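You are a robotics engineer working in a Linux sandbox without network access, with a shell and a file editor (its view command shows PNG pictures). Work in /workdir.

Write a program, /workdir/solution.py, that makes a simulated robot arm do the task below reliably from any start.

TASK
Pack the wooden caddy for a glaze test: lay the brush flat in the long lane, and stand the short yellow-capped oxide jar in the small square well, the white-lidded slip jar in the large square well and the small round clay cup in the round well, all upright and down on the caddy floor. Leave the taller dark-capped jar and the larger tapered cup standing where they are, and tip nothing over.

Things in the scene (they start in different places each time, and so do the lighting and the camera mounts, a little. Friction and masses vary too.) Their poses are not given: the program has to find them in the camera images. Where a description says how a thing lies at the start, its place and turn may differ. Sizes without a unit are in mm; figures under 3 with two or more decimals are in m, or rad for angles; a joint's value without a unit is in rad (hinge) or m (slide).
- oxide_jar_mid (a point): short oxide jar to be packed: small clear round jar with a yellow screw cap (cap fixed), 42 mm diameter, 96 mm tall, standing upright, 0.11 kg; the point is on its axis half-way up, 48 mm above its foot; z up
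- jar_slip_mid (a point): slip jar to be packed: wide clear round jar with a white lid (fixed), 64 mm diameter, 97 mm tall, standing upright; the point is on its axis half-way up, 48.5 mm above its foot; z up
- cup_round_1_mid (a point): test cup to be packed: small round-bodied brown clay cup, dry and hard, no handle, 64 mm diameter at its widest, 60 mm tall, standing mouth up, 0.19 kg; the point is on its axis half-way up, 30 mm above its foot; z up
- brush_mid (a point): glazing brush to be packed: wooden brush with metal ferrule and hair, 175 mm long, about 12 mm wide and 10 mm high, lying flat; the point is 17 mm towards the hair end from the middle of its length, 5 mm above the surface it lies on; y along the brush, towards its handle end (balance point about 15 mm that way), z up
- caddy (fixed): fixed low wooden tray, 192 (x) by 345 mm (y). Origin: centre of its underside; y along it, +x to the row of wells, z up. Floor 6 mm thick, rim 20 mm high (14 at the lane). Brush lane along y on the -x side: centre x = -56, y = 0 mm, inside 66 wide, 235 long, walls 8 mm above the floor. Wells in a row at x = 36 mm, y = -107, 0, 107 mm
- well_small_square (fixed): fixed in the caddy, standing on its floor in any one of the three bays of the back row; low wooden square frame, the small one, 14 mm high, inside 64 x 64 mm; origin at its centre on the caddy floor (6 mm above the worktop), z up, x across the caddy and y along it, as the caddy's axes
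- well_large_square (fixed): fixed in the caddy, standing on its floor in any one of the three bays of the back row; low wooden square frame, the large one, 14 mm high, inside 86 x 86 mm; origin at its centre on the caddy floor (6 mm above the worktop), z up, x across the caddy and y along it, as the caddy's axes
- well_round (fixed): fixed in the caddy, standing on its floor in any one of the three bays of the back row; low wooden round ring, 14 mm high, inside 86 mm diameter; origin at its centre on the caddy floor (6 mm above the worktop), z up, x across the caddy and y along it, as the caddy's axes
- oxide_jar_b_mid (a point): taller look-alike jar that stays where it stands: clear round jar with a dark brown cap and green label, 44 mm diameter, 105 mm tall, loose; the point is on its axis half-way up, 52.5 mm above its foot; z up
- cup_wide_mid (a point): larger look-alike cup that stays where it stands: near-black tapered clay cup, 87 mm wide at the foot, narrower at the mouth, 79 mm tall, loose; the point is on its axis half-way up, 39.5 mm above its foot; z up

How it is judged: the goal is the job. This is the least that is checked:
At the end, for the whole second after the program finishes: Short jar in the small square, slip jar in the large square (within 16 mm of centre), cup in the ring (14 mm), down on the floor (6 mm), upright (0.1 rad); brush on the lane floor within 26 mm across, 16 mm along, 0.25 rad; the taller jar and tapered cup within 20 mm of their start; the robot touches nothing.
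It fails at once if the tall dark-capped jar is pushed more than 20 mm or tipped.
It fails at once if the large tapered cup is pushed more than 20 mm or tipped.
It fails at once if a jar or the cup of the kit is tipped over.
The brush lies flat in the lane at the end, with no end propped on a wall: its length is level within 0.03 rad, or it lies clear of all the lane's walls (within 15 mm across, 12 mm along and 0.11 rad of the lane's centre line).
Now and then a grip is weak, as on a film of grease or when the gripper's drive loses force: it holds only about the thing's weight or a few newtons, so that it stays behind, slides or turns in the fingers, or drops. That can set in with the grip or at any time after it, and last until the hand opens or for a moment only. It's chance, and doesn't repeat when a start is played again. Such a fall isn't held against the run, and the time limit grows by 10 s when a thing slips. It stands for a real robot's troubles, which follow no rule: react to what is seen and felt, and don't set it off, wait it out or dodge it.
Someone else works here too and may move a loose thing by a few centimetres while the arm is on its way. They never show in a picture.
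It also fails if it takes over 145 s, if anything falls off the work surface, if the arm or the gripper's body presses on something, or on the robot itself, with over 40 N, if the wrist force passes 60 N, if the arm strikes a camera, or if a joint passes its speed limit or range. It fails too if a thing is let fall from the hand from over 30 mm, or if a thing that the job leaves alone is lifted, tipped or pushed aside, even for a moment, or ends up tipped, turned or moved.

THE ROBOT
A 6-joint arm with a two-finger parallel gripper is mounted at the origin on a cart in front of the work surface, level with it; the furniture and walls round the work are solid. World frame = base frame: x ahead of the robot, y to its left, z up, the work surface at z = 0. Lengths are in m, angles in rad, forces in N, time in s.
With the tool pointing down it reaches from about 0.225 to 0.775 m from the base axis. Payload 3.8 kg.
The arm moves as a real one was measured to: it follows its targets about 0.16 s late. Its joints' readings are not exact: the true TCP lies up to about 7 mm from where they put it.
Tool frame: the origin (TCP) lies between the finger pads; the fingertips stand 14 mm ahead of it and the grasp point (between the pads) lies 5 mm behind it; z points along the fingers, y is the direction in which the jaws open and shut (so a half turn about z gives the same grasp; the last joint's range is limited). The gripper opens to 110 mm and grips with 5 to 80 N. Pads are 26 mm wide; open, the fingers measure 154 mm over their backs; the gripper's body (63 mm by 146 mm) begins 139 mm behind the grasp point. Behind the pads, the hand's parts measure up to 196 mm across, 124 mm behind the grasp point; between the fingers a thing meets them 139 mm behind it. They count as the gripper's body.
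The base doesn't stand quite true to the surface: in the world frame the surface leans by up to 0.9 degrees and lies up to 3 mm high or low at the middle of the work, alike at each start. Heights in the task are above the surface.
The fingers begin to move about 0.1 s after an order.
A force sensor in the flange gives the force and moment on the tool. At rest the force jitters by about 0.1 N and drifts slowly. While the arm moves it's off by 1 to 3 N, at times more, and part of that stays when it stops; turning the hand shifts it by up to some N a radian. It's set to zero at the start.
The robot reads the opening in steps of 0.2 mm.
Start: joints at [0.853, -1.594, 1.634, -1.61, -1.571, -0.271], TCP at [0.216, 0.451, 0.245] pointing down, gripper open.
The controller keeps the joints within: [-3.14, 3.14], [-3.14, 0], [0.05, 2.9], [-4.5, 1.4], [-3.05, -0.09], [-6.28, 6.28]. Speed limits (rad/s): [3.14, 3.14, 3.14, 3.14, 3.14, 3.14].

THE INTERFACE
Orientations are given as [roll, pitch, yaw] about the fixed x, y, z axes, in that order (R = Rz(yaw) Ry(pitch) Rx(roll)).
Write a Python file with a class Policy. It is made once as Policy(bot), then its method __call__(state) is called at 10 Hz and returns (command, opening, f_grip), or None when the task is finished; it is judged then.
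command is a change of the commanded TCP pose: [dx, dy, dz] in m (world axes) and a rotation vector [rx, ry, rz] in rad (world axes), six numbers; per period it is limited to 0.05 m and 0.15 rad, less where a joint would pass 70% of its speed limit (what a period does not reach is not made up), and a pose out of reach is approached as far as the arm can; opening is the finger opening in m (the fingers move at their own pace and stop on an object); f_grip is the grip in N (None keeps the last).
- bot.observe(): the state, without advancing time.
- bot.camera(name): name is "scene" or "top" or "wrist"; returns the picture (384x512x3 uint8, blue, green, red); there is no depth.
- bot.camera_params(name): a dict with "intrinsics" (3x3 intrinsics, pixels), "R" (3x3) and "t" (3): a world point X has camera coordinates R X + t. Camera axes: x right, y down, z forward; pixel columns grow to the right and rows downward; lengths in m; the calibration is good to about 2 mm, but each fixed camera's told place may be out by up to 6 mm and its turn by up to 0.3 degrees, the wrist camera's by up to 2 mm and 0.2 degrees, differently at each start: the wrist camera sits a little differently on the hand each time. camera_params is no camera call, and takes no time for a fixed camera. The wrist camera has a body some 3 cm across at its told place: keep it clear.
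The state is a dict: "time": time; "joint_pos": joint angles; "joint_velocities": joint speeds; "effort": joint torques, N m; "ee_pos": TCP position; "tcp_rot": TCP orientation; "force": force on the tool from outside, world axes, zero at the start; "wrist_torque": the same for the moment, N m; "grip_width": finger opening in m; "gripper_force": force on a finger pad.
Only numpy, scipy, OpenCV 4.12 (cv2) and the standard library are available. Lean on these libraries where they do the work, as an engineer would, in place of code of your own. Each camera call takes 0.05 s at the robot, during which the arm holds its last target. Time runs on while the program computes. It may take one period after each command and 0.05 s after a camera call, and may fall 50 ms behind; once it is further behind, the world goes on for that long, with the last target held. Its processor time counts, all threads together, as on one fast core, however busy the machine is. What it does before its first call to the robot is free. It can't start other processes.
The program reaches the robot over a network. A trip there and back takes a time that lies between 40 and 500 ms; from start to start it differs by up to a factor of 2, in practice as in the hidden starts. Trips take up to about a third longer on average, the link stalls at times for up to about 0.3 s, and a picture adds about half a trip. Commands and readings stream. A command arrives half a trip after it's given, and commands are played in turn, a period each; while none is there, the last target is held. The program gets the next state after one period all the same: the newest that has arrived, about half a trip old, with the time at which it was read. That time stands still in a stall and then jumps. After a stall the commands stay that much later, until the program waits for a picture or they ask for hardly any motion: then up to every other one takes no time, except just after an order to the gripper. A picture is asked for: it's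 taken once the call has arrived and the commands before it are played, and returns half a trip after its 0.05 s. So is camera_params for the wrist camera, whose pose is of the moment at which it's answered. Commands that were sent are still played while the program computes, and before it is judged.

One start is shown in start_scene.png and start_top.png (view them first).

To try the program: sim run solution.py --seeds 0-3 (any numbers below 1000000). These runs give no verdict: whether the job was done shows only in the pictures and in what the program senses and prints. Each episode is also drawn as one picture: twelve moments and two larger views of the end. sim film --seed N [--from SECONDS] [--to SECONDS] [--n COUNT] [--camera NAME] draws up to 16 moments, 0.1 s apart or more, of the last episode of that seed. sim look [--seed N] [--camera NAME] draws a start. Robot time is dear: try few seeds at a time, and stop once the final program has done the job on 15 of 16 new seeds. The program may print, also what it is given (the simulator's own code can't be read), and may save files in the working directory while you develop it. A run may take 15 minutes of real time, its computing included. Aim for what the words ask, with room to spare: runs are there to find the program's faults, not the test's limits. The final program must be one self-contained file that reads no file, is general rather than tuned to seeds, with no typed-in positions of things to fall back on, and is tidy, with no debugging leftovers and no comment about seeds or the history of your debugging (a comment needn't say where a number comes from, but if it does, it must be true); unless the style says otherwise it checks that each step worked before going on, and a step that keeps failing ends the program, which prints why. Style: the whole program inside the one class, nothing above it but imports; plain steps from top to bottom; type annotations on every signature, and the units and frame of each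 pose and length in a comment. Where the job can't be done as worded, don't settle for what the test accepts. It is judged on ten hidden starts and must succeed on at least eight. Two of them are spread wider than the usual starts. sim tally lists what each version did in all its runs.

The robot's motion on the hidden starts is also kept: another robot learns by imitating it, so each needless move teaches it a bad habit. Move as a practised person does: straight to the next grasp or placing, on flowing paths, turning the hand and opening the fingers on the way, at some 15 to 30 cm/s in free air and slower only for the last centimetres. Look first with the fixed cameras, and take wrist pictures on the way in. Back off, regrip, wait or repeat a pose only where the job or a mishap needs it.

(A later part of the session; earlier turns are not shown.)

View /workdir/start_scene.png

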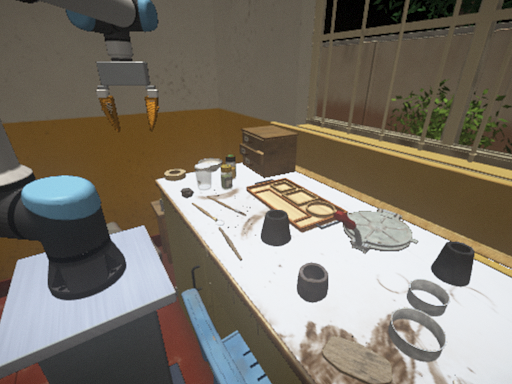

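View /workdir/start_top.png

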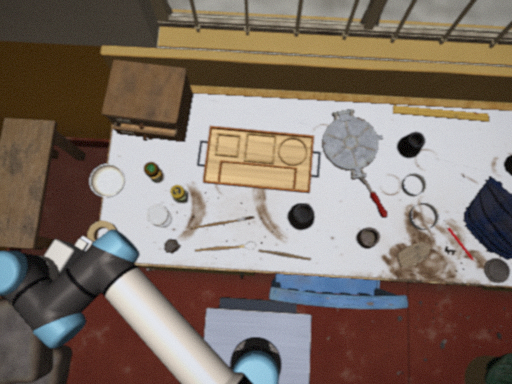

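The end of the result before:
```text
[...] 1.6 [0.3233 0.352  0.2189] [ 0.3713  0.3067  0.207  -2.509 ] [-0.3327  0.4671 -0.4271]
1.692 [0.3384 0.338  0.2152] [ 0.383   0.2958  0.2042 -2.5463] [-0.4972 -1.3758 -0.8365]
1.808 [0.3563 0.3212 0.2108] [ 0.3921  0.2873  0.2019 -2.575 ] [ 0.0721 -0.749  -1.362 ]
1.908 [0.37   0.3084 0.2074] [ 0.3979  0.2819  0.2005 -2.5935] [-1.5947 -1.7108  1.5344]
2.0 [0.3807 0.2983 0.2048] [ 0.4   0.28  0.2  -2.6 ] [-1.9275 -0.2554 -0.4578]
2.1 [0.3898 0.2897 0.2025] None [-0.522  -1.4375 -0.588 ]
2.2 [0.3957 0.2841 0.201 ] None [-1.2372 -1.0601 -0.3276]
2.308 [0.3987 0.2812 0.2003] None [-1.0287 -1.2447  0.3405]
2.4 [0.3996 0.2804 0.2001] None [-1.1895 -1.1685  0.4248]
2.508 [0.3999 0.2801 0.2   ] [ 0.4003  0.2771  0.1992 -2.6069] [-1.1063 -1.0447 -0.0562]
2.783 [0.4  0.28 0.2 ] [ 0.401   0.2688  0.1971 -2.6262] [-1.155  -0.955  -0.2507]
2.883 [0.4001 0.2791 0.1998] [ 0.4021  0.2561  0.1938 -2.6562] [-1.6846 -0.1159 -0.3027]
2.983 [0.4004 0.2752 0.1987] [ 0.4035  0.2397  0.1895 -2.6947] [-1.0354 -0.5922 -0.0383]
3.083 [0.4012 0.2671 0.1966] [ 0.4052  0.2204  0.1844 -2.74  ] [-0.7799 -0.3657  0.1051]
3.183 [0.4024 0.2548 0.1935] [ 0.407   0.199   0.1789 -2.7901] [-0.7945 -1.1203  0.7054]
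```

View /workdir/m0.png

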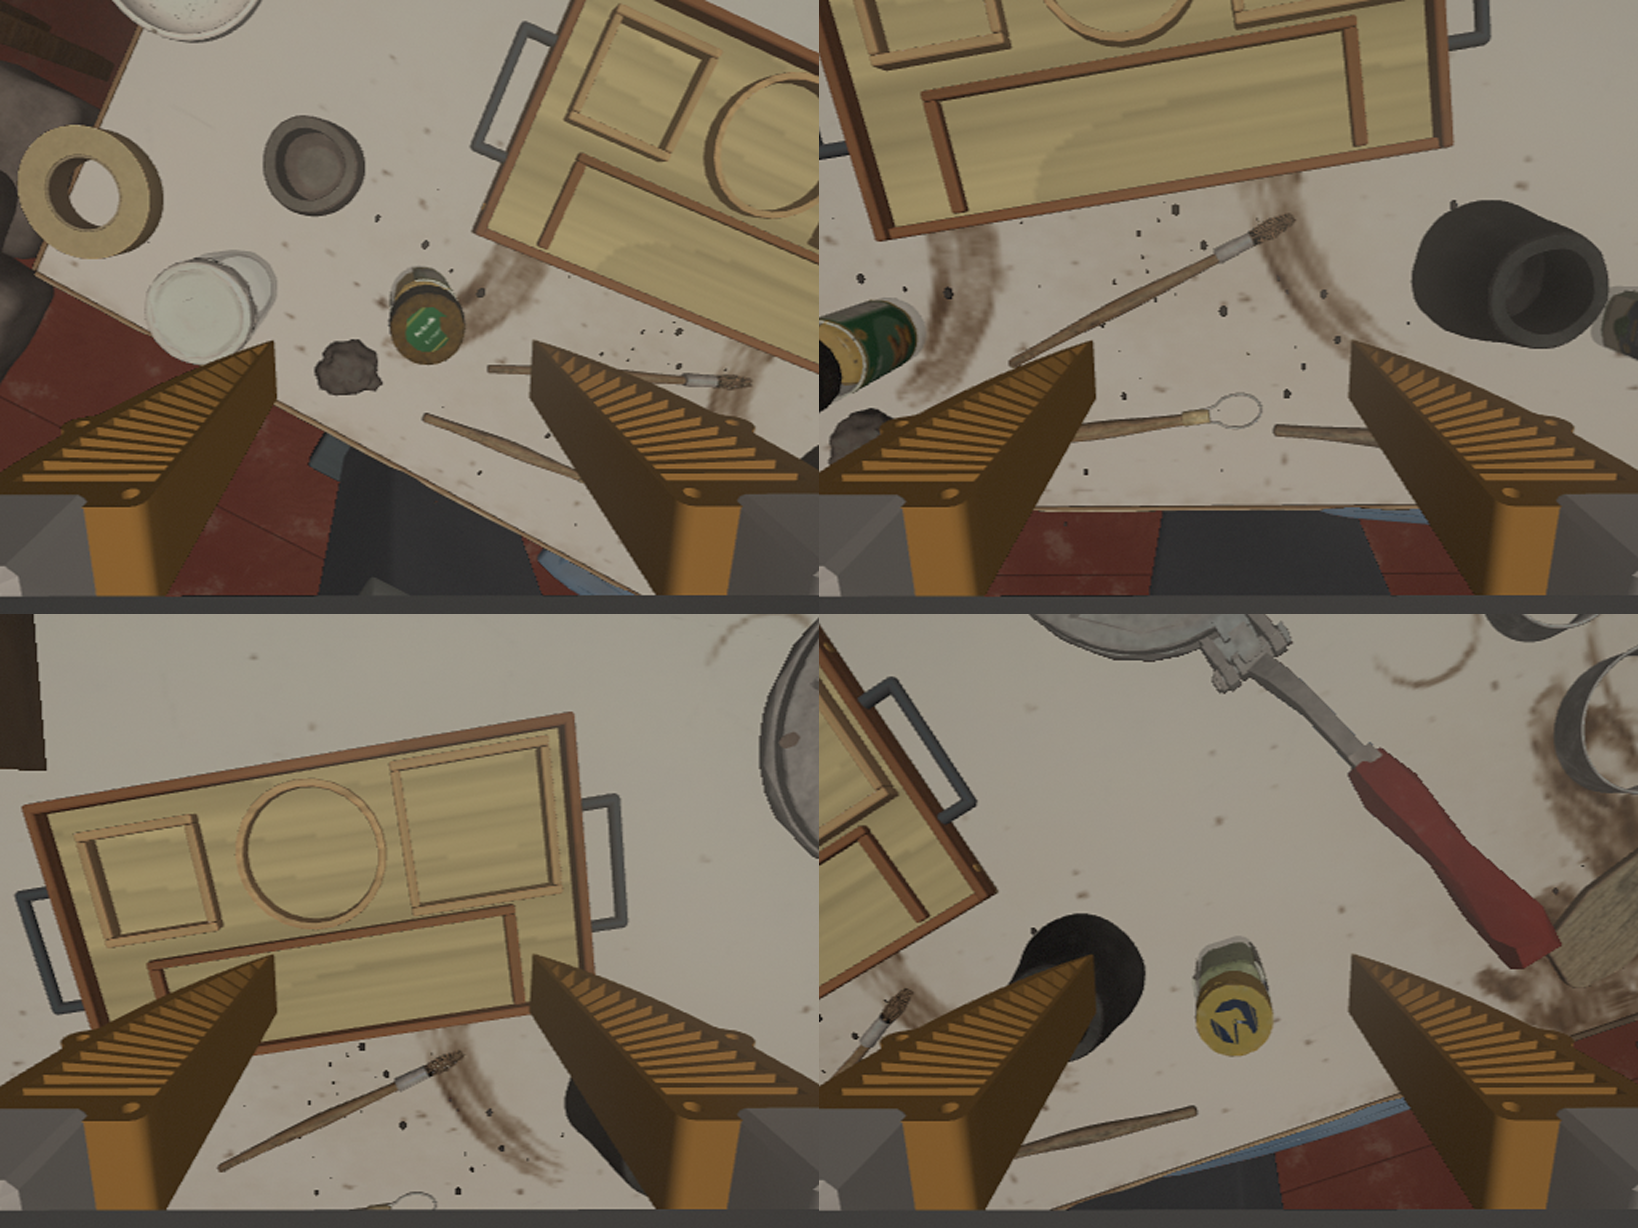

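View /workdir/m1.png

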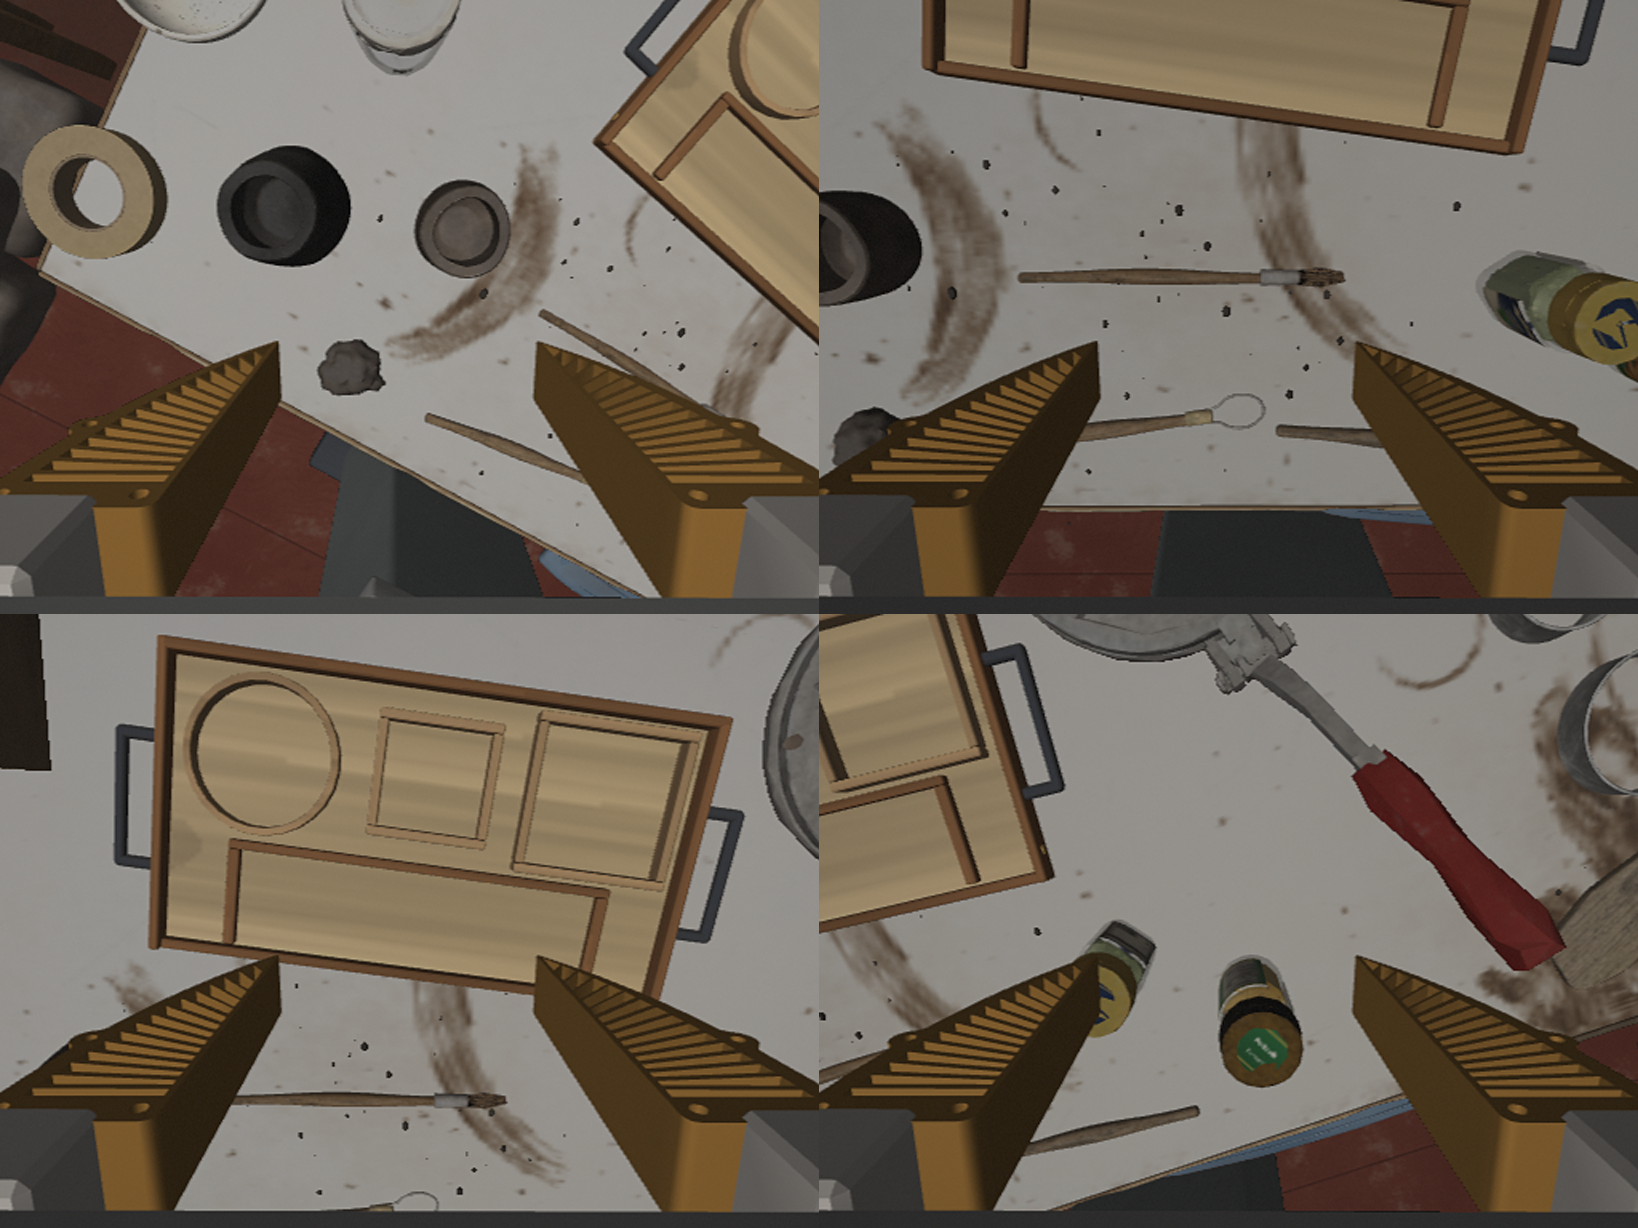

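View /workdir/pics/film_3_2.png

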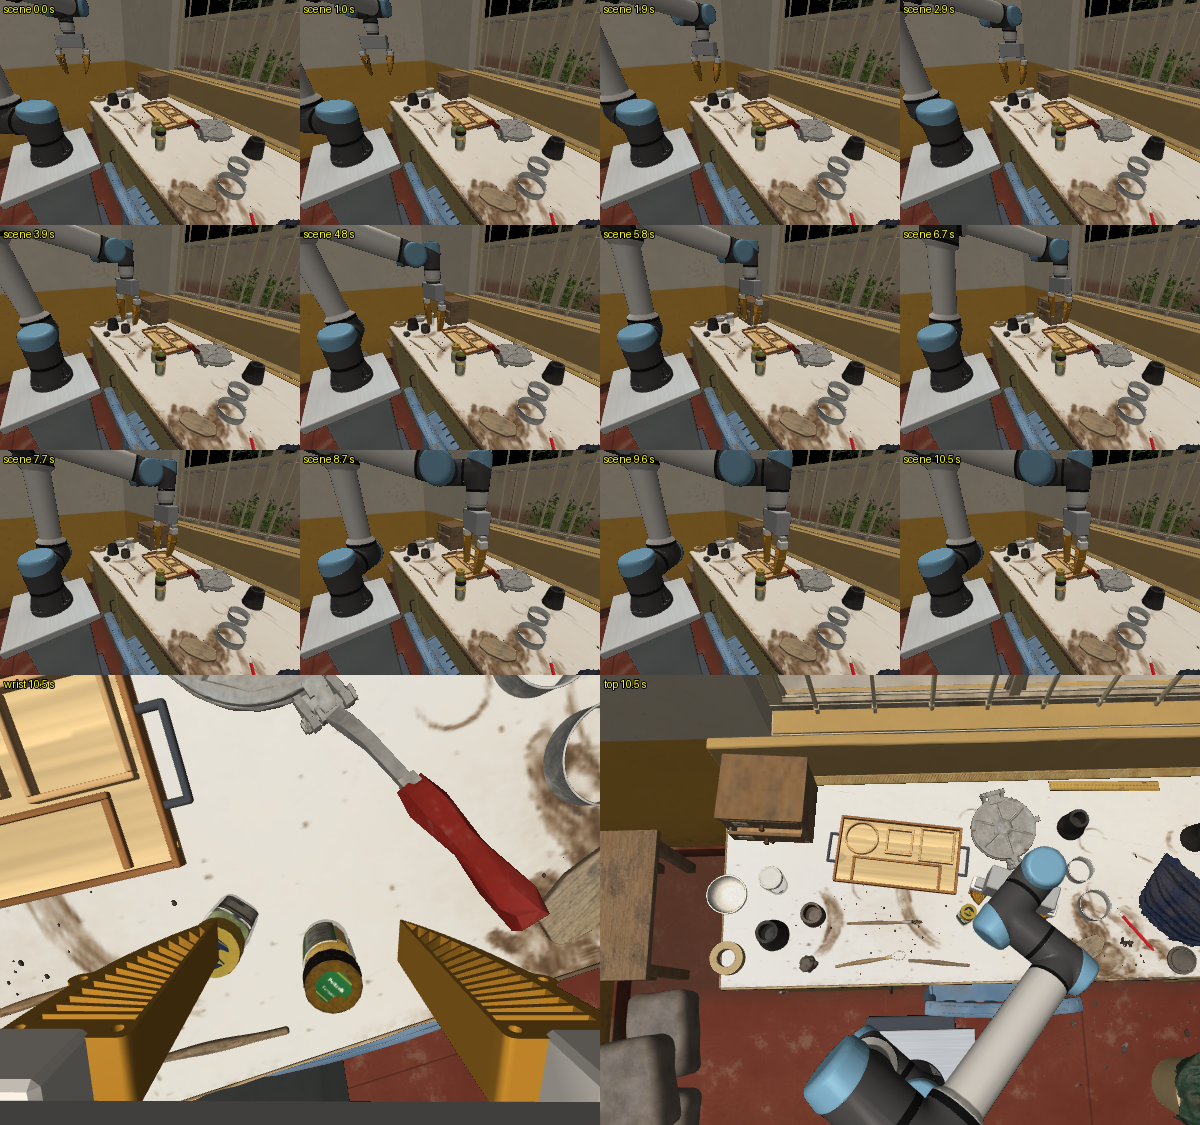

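```bash
cd /workdir; mkdir -p starts; cat > probe.py <<'E'
import numpy as np, cv2, pickle, time, os
class Policy:
    def __init__(s,bot):
        s.bot=bot
    def __call__(s,st):
        d={'st':st}
        for n in ['top','scene','wrist']:
            d[n]=(s.bot.camera(n),s.bot.camera_params(n))
        k=int(time.time()*1000)%100000000
        print(k,s.bot.observe()['time'])
        pickle.dump(d,open(f'starts/{k}.pkl','wb'))
        return None
E
sim run probe.py --seeds 0-23 > p.log; grep -A3 '^seed.*ran' p.log | grep -v -e peaks -e printed -e '--'| paste - -
```

```text
seed 0: ran (1.72 s)	    23213989 0.4
seed 1: ran (1.84 s)	    23212114 0.5
seed 2: ran (1.82 s)	    23212060 0.5083
seed 3: ran (1.87 s)	    23213523 0.5333
seed 4: ran (1.74 s)	    23214958 0.4167
seed 5: ran (1.98 s)	    23215085 0.6583
seed 6: ran (1.82 s)	    23216458 0.4833
seed 7: ran (1.86 s)	    23217582 0.5167
seed 8: ran (1.89 s)	    23218746 0.5583
seed 9: ran (1.76 s)	    23218409 0.4333
seed 10: ran (1.74 s)	    23220035 0.4167
seed 11: ran (1.75 s)	    23220968 0.425
seed 12: ran (1.79 s)	    23221960 0.4667
seed 13: ran (1.79 s)	    23222189 0.4667
seed 14: ran (1.88 s)	    23223478 0.5417
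seed 15: ran (1.8 s)	    23224522 0.475
seed 16: ran (1.84 s)	    23225292 0.4917
seed 17: ran (1.72 s)	    23225925 0.4
seed 18: ran (1.77 s)	    23227009 0.4417
seed 19: ran (2.0 s)	    23228293 0.6667
seed 20: ran (1.9 s)	    23228570 0.5583
seed 21: ran (1.83 s)	    23229339 0.5
seed 22: ran (1.82 s)	    23230305 0.4917
seed 23: ran (1.74 s)	    23231560 0.4167
```

```bash
cd /workdir; grep -A3 '^seed.*ran' p.log | grep -v -e peaks -e printed -e '--'| paste - - | awk '{gsub(":","",$2); print "mv starts/"$6".pkl starts/s"$2".pkl"}' | sh; cat > common.py <<'E'
import cv2,numpy as np,pickle
np.set_printoptions(precision=4,suppress=True,linewidth=160)
def load(k): return pickle.load(open(f'starts/s{k}.pkl','rb'))
def ortho(im,cp,z,x0=.28,x1=.80,y0=-.45,y1=.5,res=.001):
    xs=np.arange(x1,x0,-res);ys=np.arange(y1,y0,-res)
    X,Y=np.meshgrid(xs,ys,indexing='ij')
    P=np.stack([X,Y,X*0+z],-1)@cp['R'].T+cp['t'];P=P@cp['intrinsics'].T
    return cv2.remap(im,(P[...,0]/P[...,2]).astype('f4'),(P[...,1]/P[...,2]).astype('f4'),cv2.INTER_CUBIC)
def grid(I,n):
    I=list(I)+[I[0]*0]*(-len(I)%n)
    return np.vstack([np.hstack(I[i:i+n]) for i in range(0,len(I),n)])
E
python3 -c "
from common import *
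for h in (0,1):
  cv2.imwrite(f'm{h}.png',grid([cv2.putText(ortho(*load(k)['top'],0.02,res=.0015),str(k),(5,25),0,1,(0,255,255),2) for k in range(12*h,12*h+12)],3))
for k in range(6):
  for n in ('top','scene'):
    cp=load(k)[n][1];print(n,-cp['R'].T@cp['t'],cp['intrinsics'][0])
"
```

View /workdir/m0.png

View /workdir/m1.png

```text
top [0.2434 0.0477 1.351 ] [435.569    0.     255.1285]
scene [ 0.0702 -0.6295  0.4307] [260.4544   0.     261.0306]
top [0.2432 0.037  1.3465] [435.569    0.     255.1285]
scene [ 0.0864 -0.6111  0.4333] [260.4544   0.     261.0306]
top [0.2296 0.0295 1.3755] [435.569    0.     255.1285]
scene [ 0.0656 -0.6298  0.4394] [260.4544   0.     261.0306]
top [0.2448 0.0291 1.3703] [435.569    0.     255.1285]
scene [ 0.0752 -0.6181  0.4436] [260.4544   0.     261.0306]
top [0.2451 0.0362 1.3431] [435.569    0.     255.1285]
scene [ 0.0812 -0.6066  0.4547] [260.4544   0.     261.0306]
top [0.2186 0.0358 1.3746] [435.569    0.     255.1285]
scene [ 0.0753 -0.6014  0.4332] [260.4544   0.     261.0306]
```

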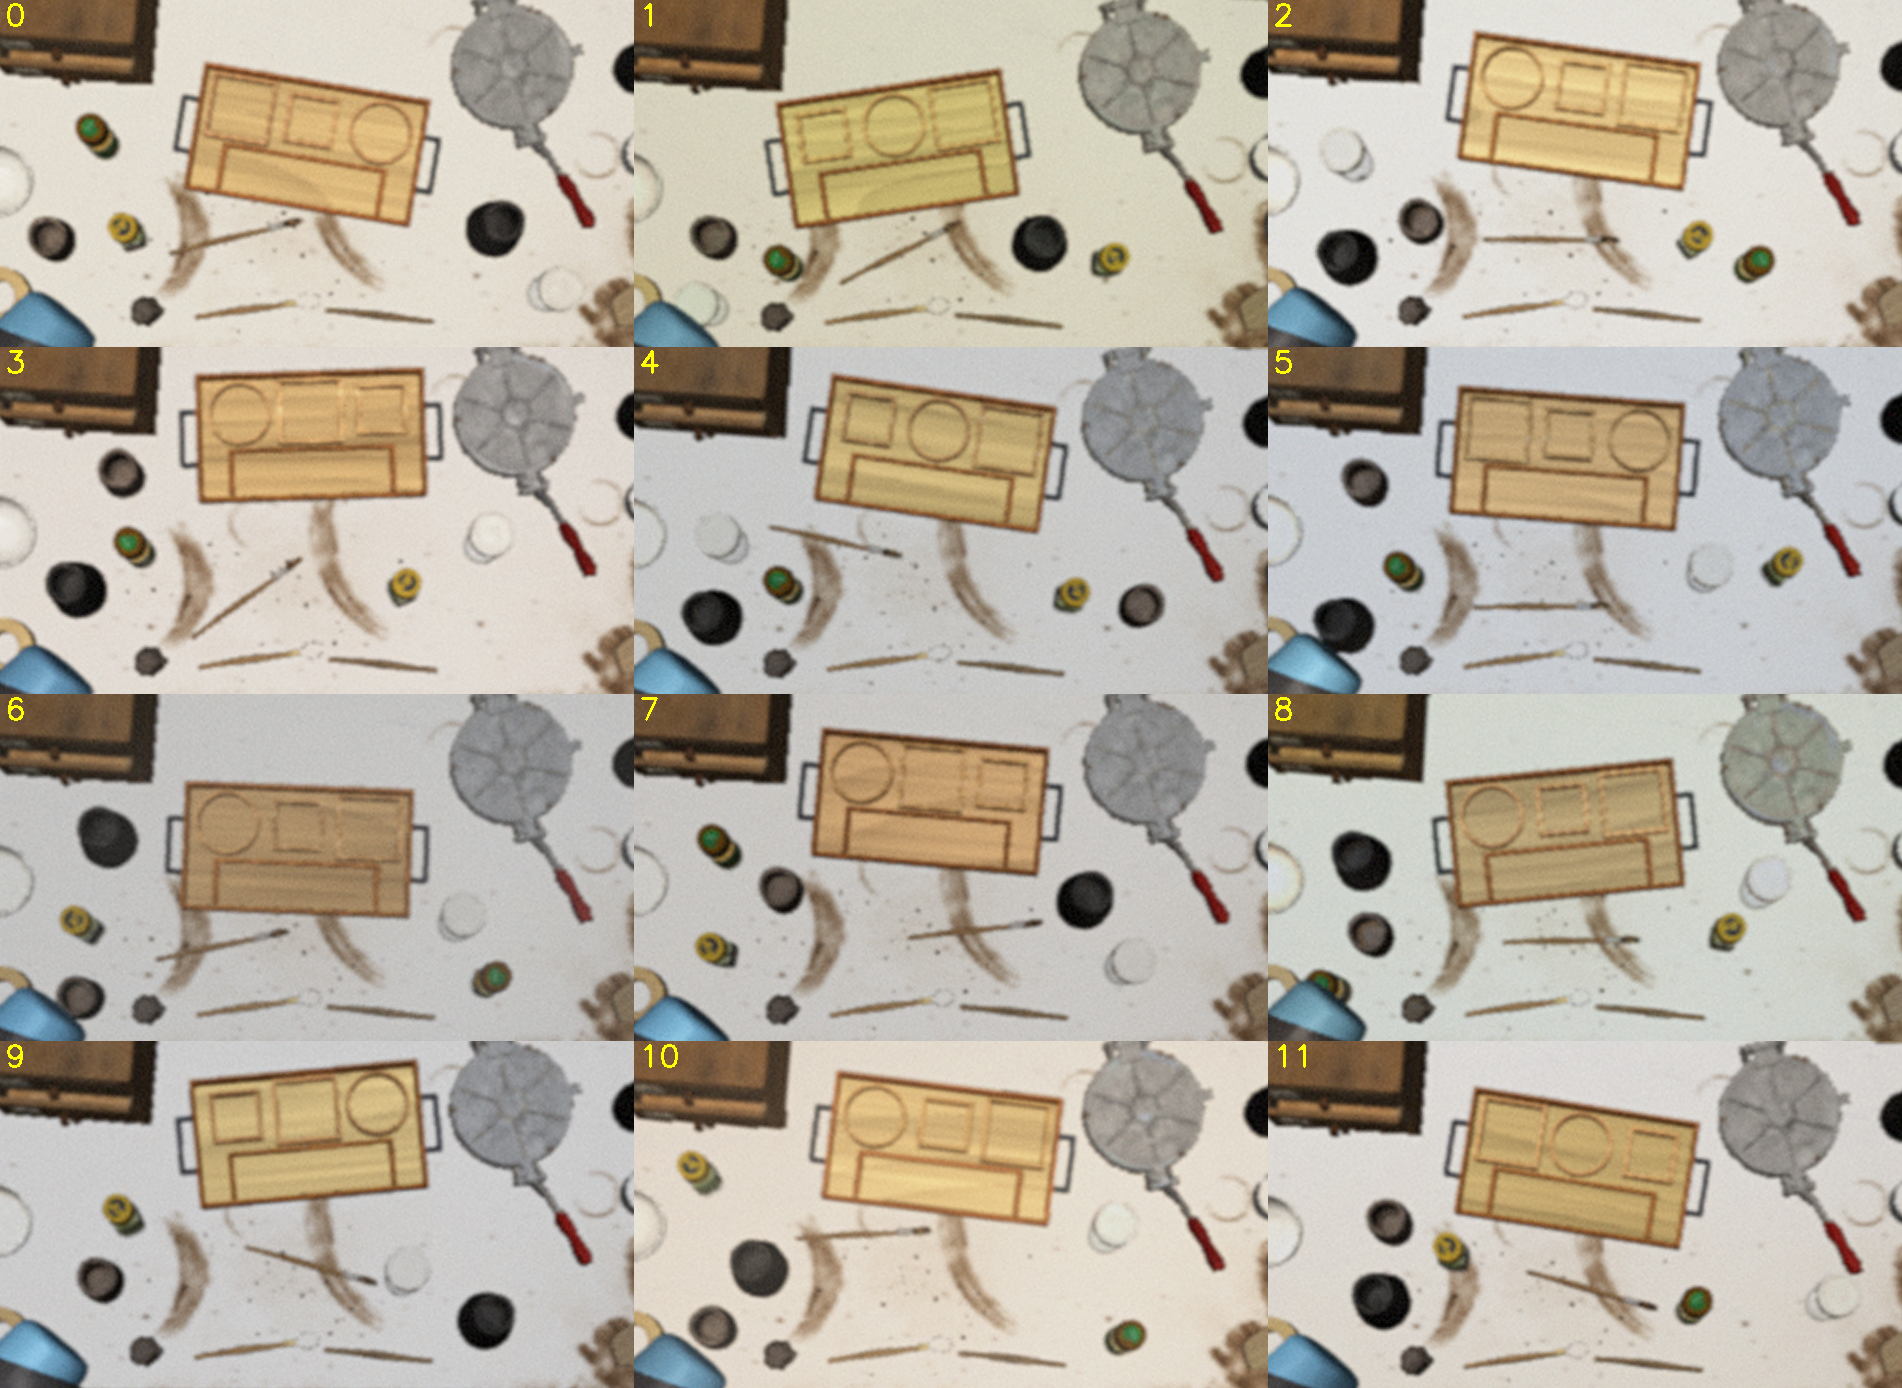

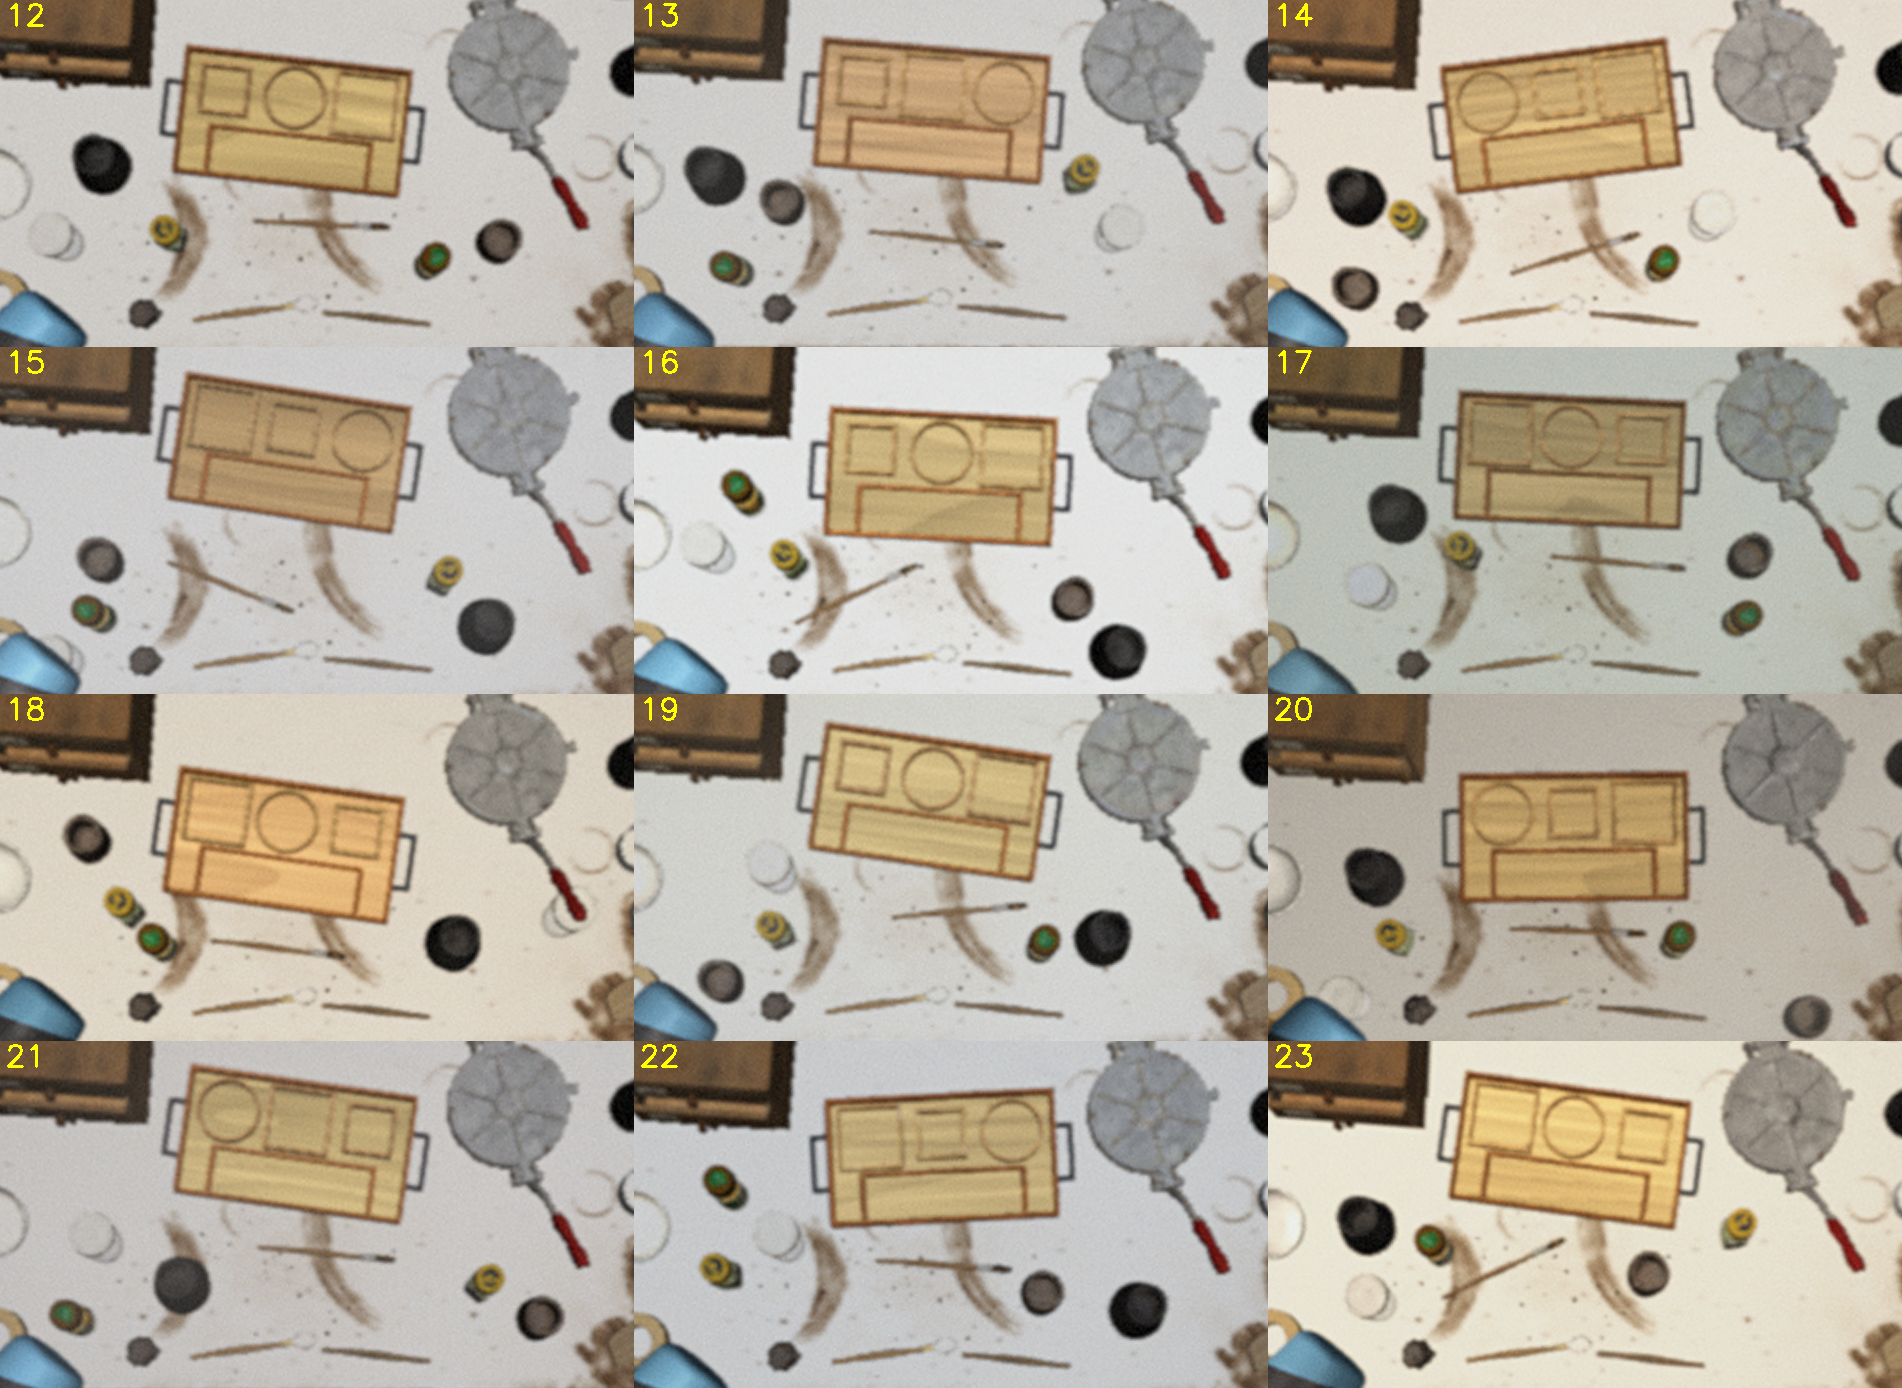

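```bash
cd /workdir; python3 -c "
from common import *
cv2.imwrite('m0.png',grid([cv2.resize(load(k)['scene'][0][110:350,140:460],None,fx=2.8,fy=2.8,interpolation=cv2.INTER_CUBIC) for k in (18,20,15,11)],2))
cv2.imwrite('m1.png',grid([load(k)['wrist'][0] for k in (18,20,15,11,8,6,5,16,19)],3))
"
```

View /workdir/m0.png

View /workdir/m1.png

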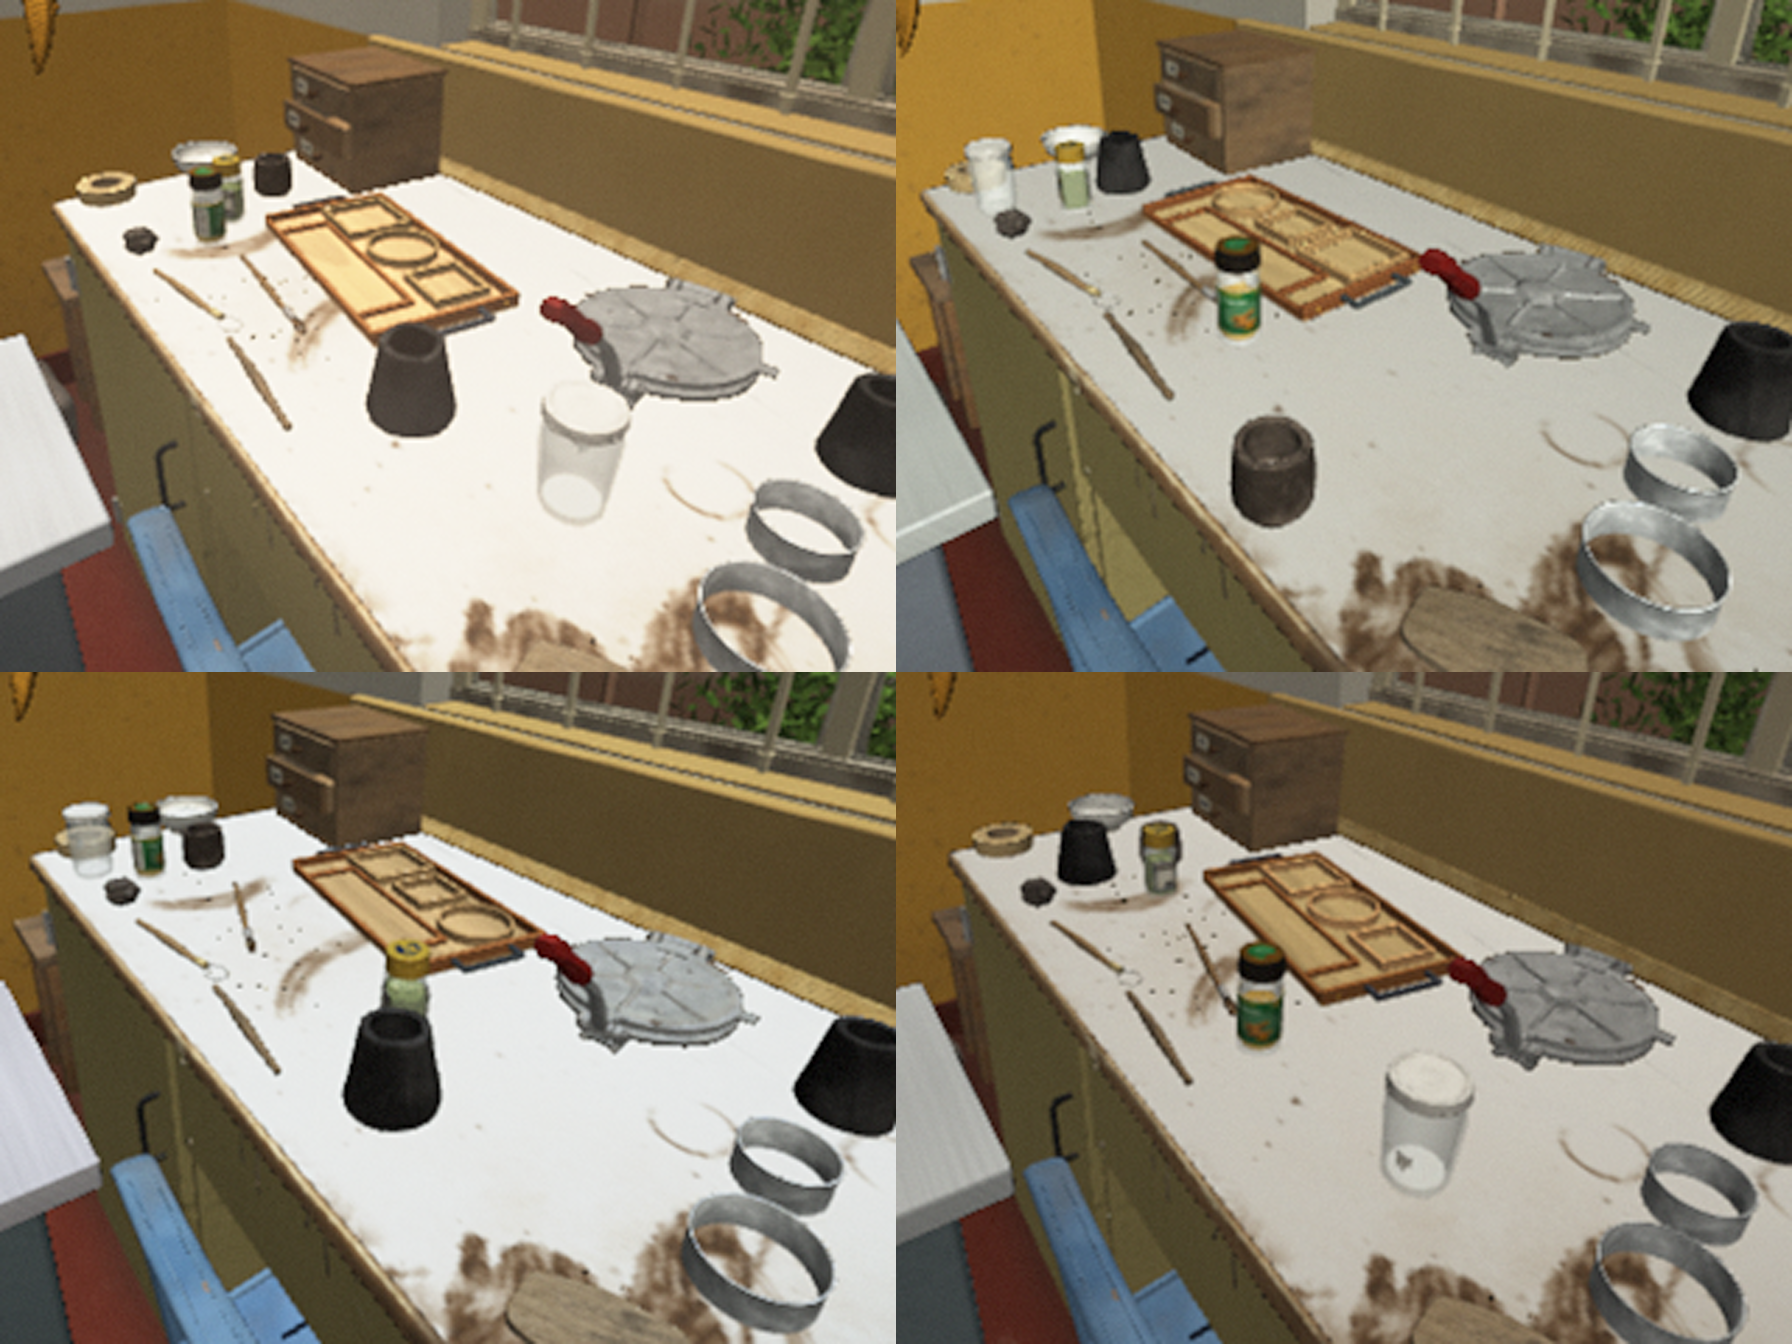

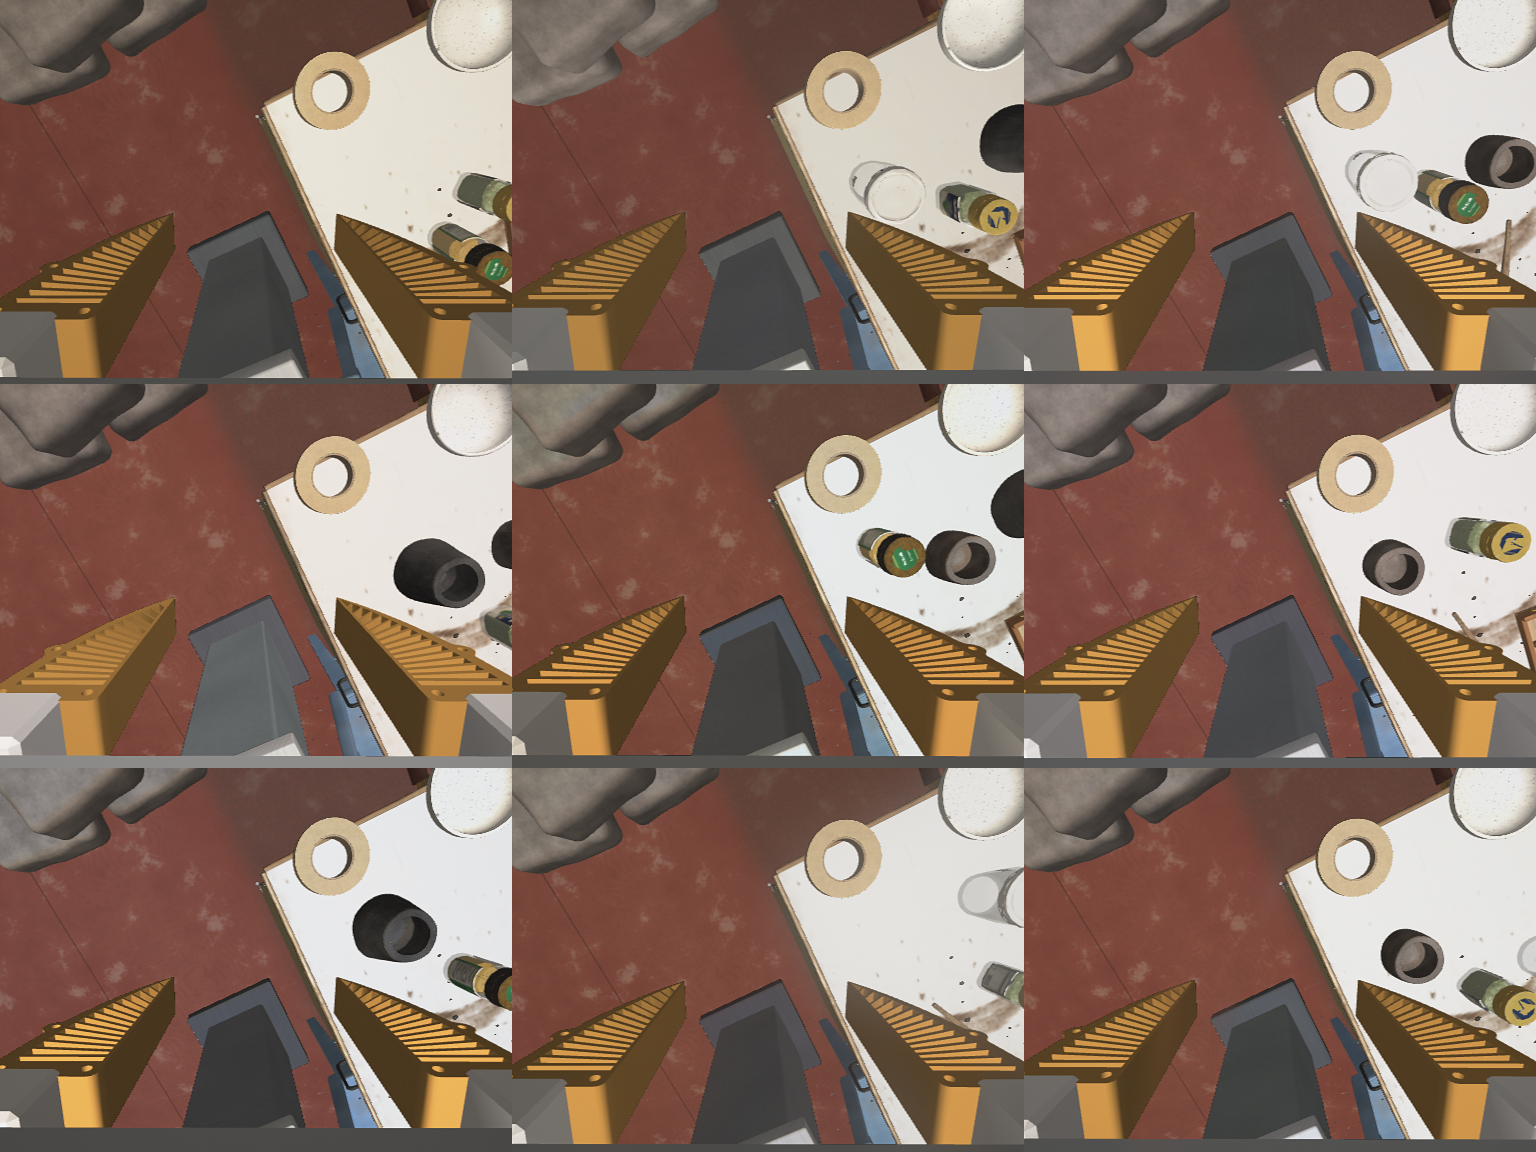

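```bash
cd /workdir; cat >> common.py <<'E'
def ray(cp,uv):
    C=-cp['R'].T@cp['t'];d=cp['R'].T@np.linalg.solve(cp['intrinsics'],np.r_[uv,1]);return C,d/np.linalg.norm(d)
def tri(*obs):
    A=np.zeros((3,3));b=np.zeros(3)
    for cp,uv in obs:
        C,d=ray(cp,uv);M=np.eye(3)-np.outer(d,d);A+=M;b+=M@C
    X=np.linalg.solve(A,b)
    return X,[round(1000*np.linalg.norm(np.cross(X-ray(cp,uv)[0],ray(cp,uv)[1])),1) for cp,uv in obs]
def proj(cp,X):
    P=(np.asarray(X)@cp['R'].T+cp['t'])@cp['intrinsics'].T;return P[...,:2]/P[...,2:]
E
python3 -c "
from common import *
for k in (18,11,15):
  d=load(k);E=[]
  for n,(x0,x1,y0,y1) in (('top',(340,410,150,230)),('scene',(310,380,190,250))):
    im=d[n][0].astype(float);m=(im[...,2]>2.2*im[...,1])&(im[...,2]>60)
    v,u=np.nonzero(m[y0:y1,x0:x1]);P=np.c_[u+x0,v+y0];s=P@[1,1]
    E.append((P[s<=s.min()+2].mean(0),P[s>=s.max()-2].mean(0)))
  print(tri((d['top'][1],E[0][1]),(d['scene'][1],E[1][0])),tri((d['top'][1],E[0][0]),(d['scene'][1],E[1][1])))
d=load(18)
cv2.imwrite('m0.png',np.hstack([cv2.resize(d['top'][0][40:260,70:450],None,fx=3,fy=3,interpolation=cv2.INTER_CUBIC),cv2.resize(d['scene'][0][110:330,200:400],None,fx=3,fy=3,interpolation=cv2.INTER_CUBIC)]))
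w=pickle.load(open('data/w0.pkl','rb'))['w']
f=lambda i,u,v:(w[i][1],((u-819*(i%2)+.5)/1.6-.5,(v-614*(i//2)+.5)/1.6-.5))
print('cad near-left',tri(f(0,473,232),f(1,876,240)))
print('cad near-right',tri(f(1,1452,146),f(3,997,894)))
print('brush tip',tri(f(0,752,381),f(1,1293,218),f(2,462,1055),f(3,910,992)))
print('brush end',tri(f(0,488,369),f(1,1010,363),f(2,219,1168)))
print('ferrule',tri(f(0,703,380),f(1,1236,247),f(2,413,1078),f(3,874,1033)))
print('crumb',tri(f(1,1223,311),f(2,403,1125)))
print('crumb',tri(f(0,481,293),f(1,948,293)))
print('crumb',tri(f(1,1175,210),f(2,362,1046)))
"
```

View /workdir/m0.png

```text
(array([ 0.4379, -0.3243,  0.1808]), [np.float64(0.6), np.float64(0.6)]) (array([ 0.5009, -0.2968,  0.1365]), [np.float64(4.7), np.float64(4.7)])
(array([ 0.4262, -0.3287,  0.1867]), [np.float64(1.0), np.float64(1.0)]) (array([ 0.5045, -0.3134,  0.1185]), [np.float64(2.7), np.float64(2.7)])
(array([ 0.4362, -0.3262,  0.1805]), [np.float64(2.3), np.float64(2.3)]) (array([ 0.5098, -0.3143,  0.1204]), [np.float64(3.0), np.float64(3.0)])
cad near-left (array([0.4635, 0.2592, 0.0198]), [np.float64(0.1), np.float64(0.1)])
cad near-right (array([ 0.5176, -0.0857,  0.0141]), [np.float64(1.4), np.float64(1.4)])
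brush tip (array([0.4764, 0.0059, 0.0073]), [np.float64(2.9), np.float64(0.1), np.float64(0.8), np.float64(2.3)])
brush end (array([0.3811, 0.1895, 0.0074]), [np.float64(0.4), np.float64(0.5), np.float64(0.3)])
ferrule (array([0.4584, 0.0415, 0.0102]), [np.float64(1.7), np.float64(0.3), np.float64(0.3), np.float64(2.3)])
crumb (array([0.4162, 0.0488, 0.004 ]), [np.float64(0.3), np.float64(0.3)])
crumb (array([0.4282, 0.2266, 0.0054]), [np.float64(0.1), np.float64(0.1)])
crumb (array([0.481 , 0.0792, 0.0042]), [np.float64(0.3), np.float64(0.3)])
```

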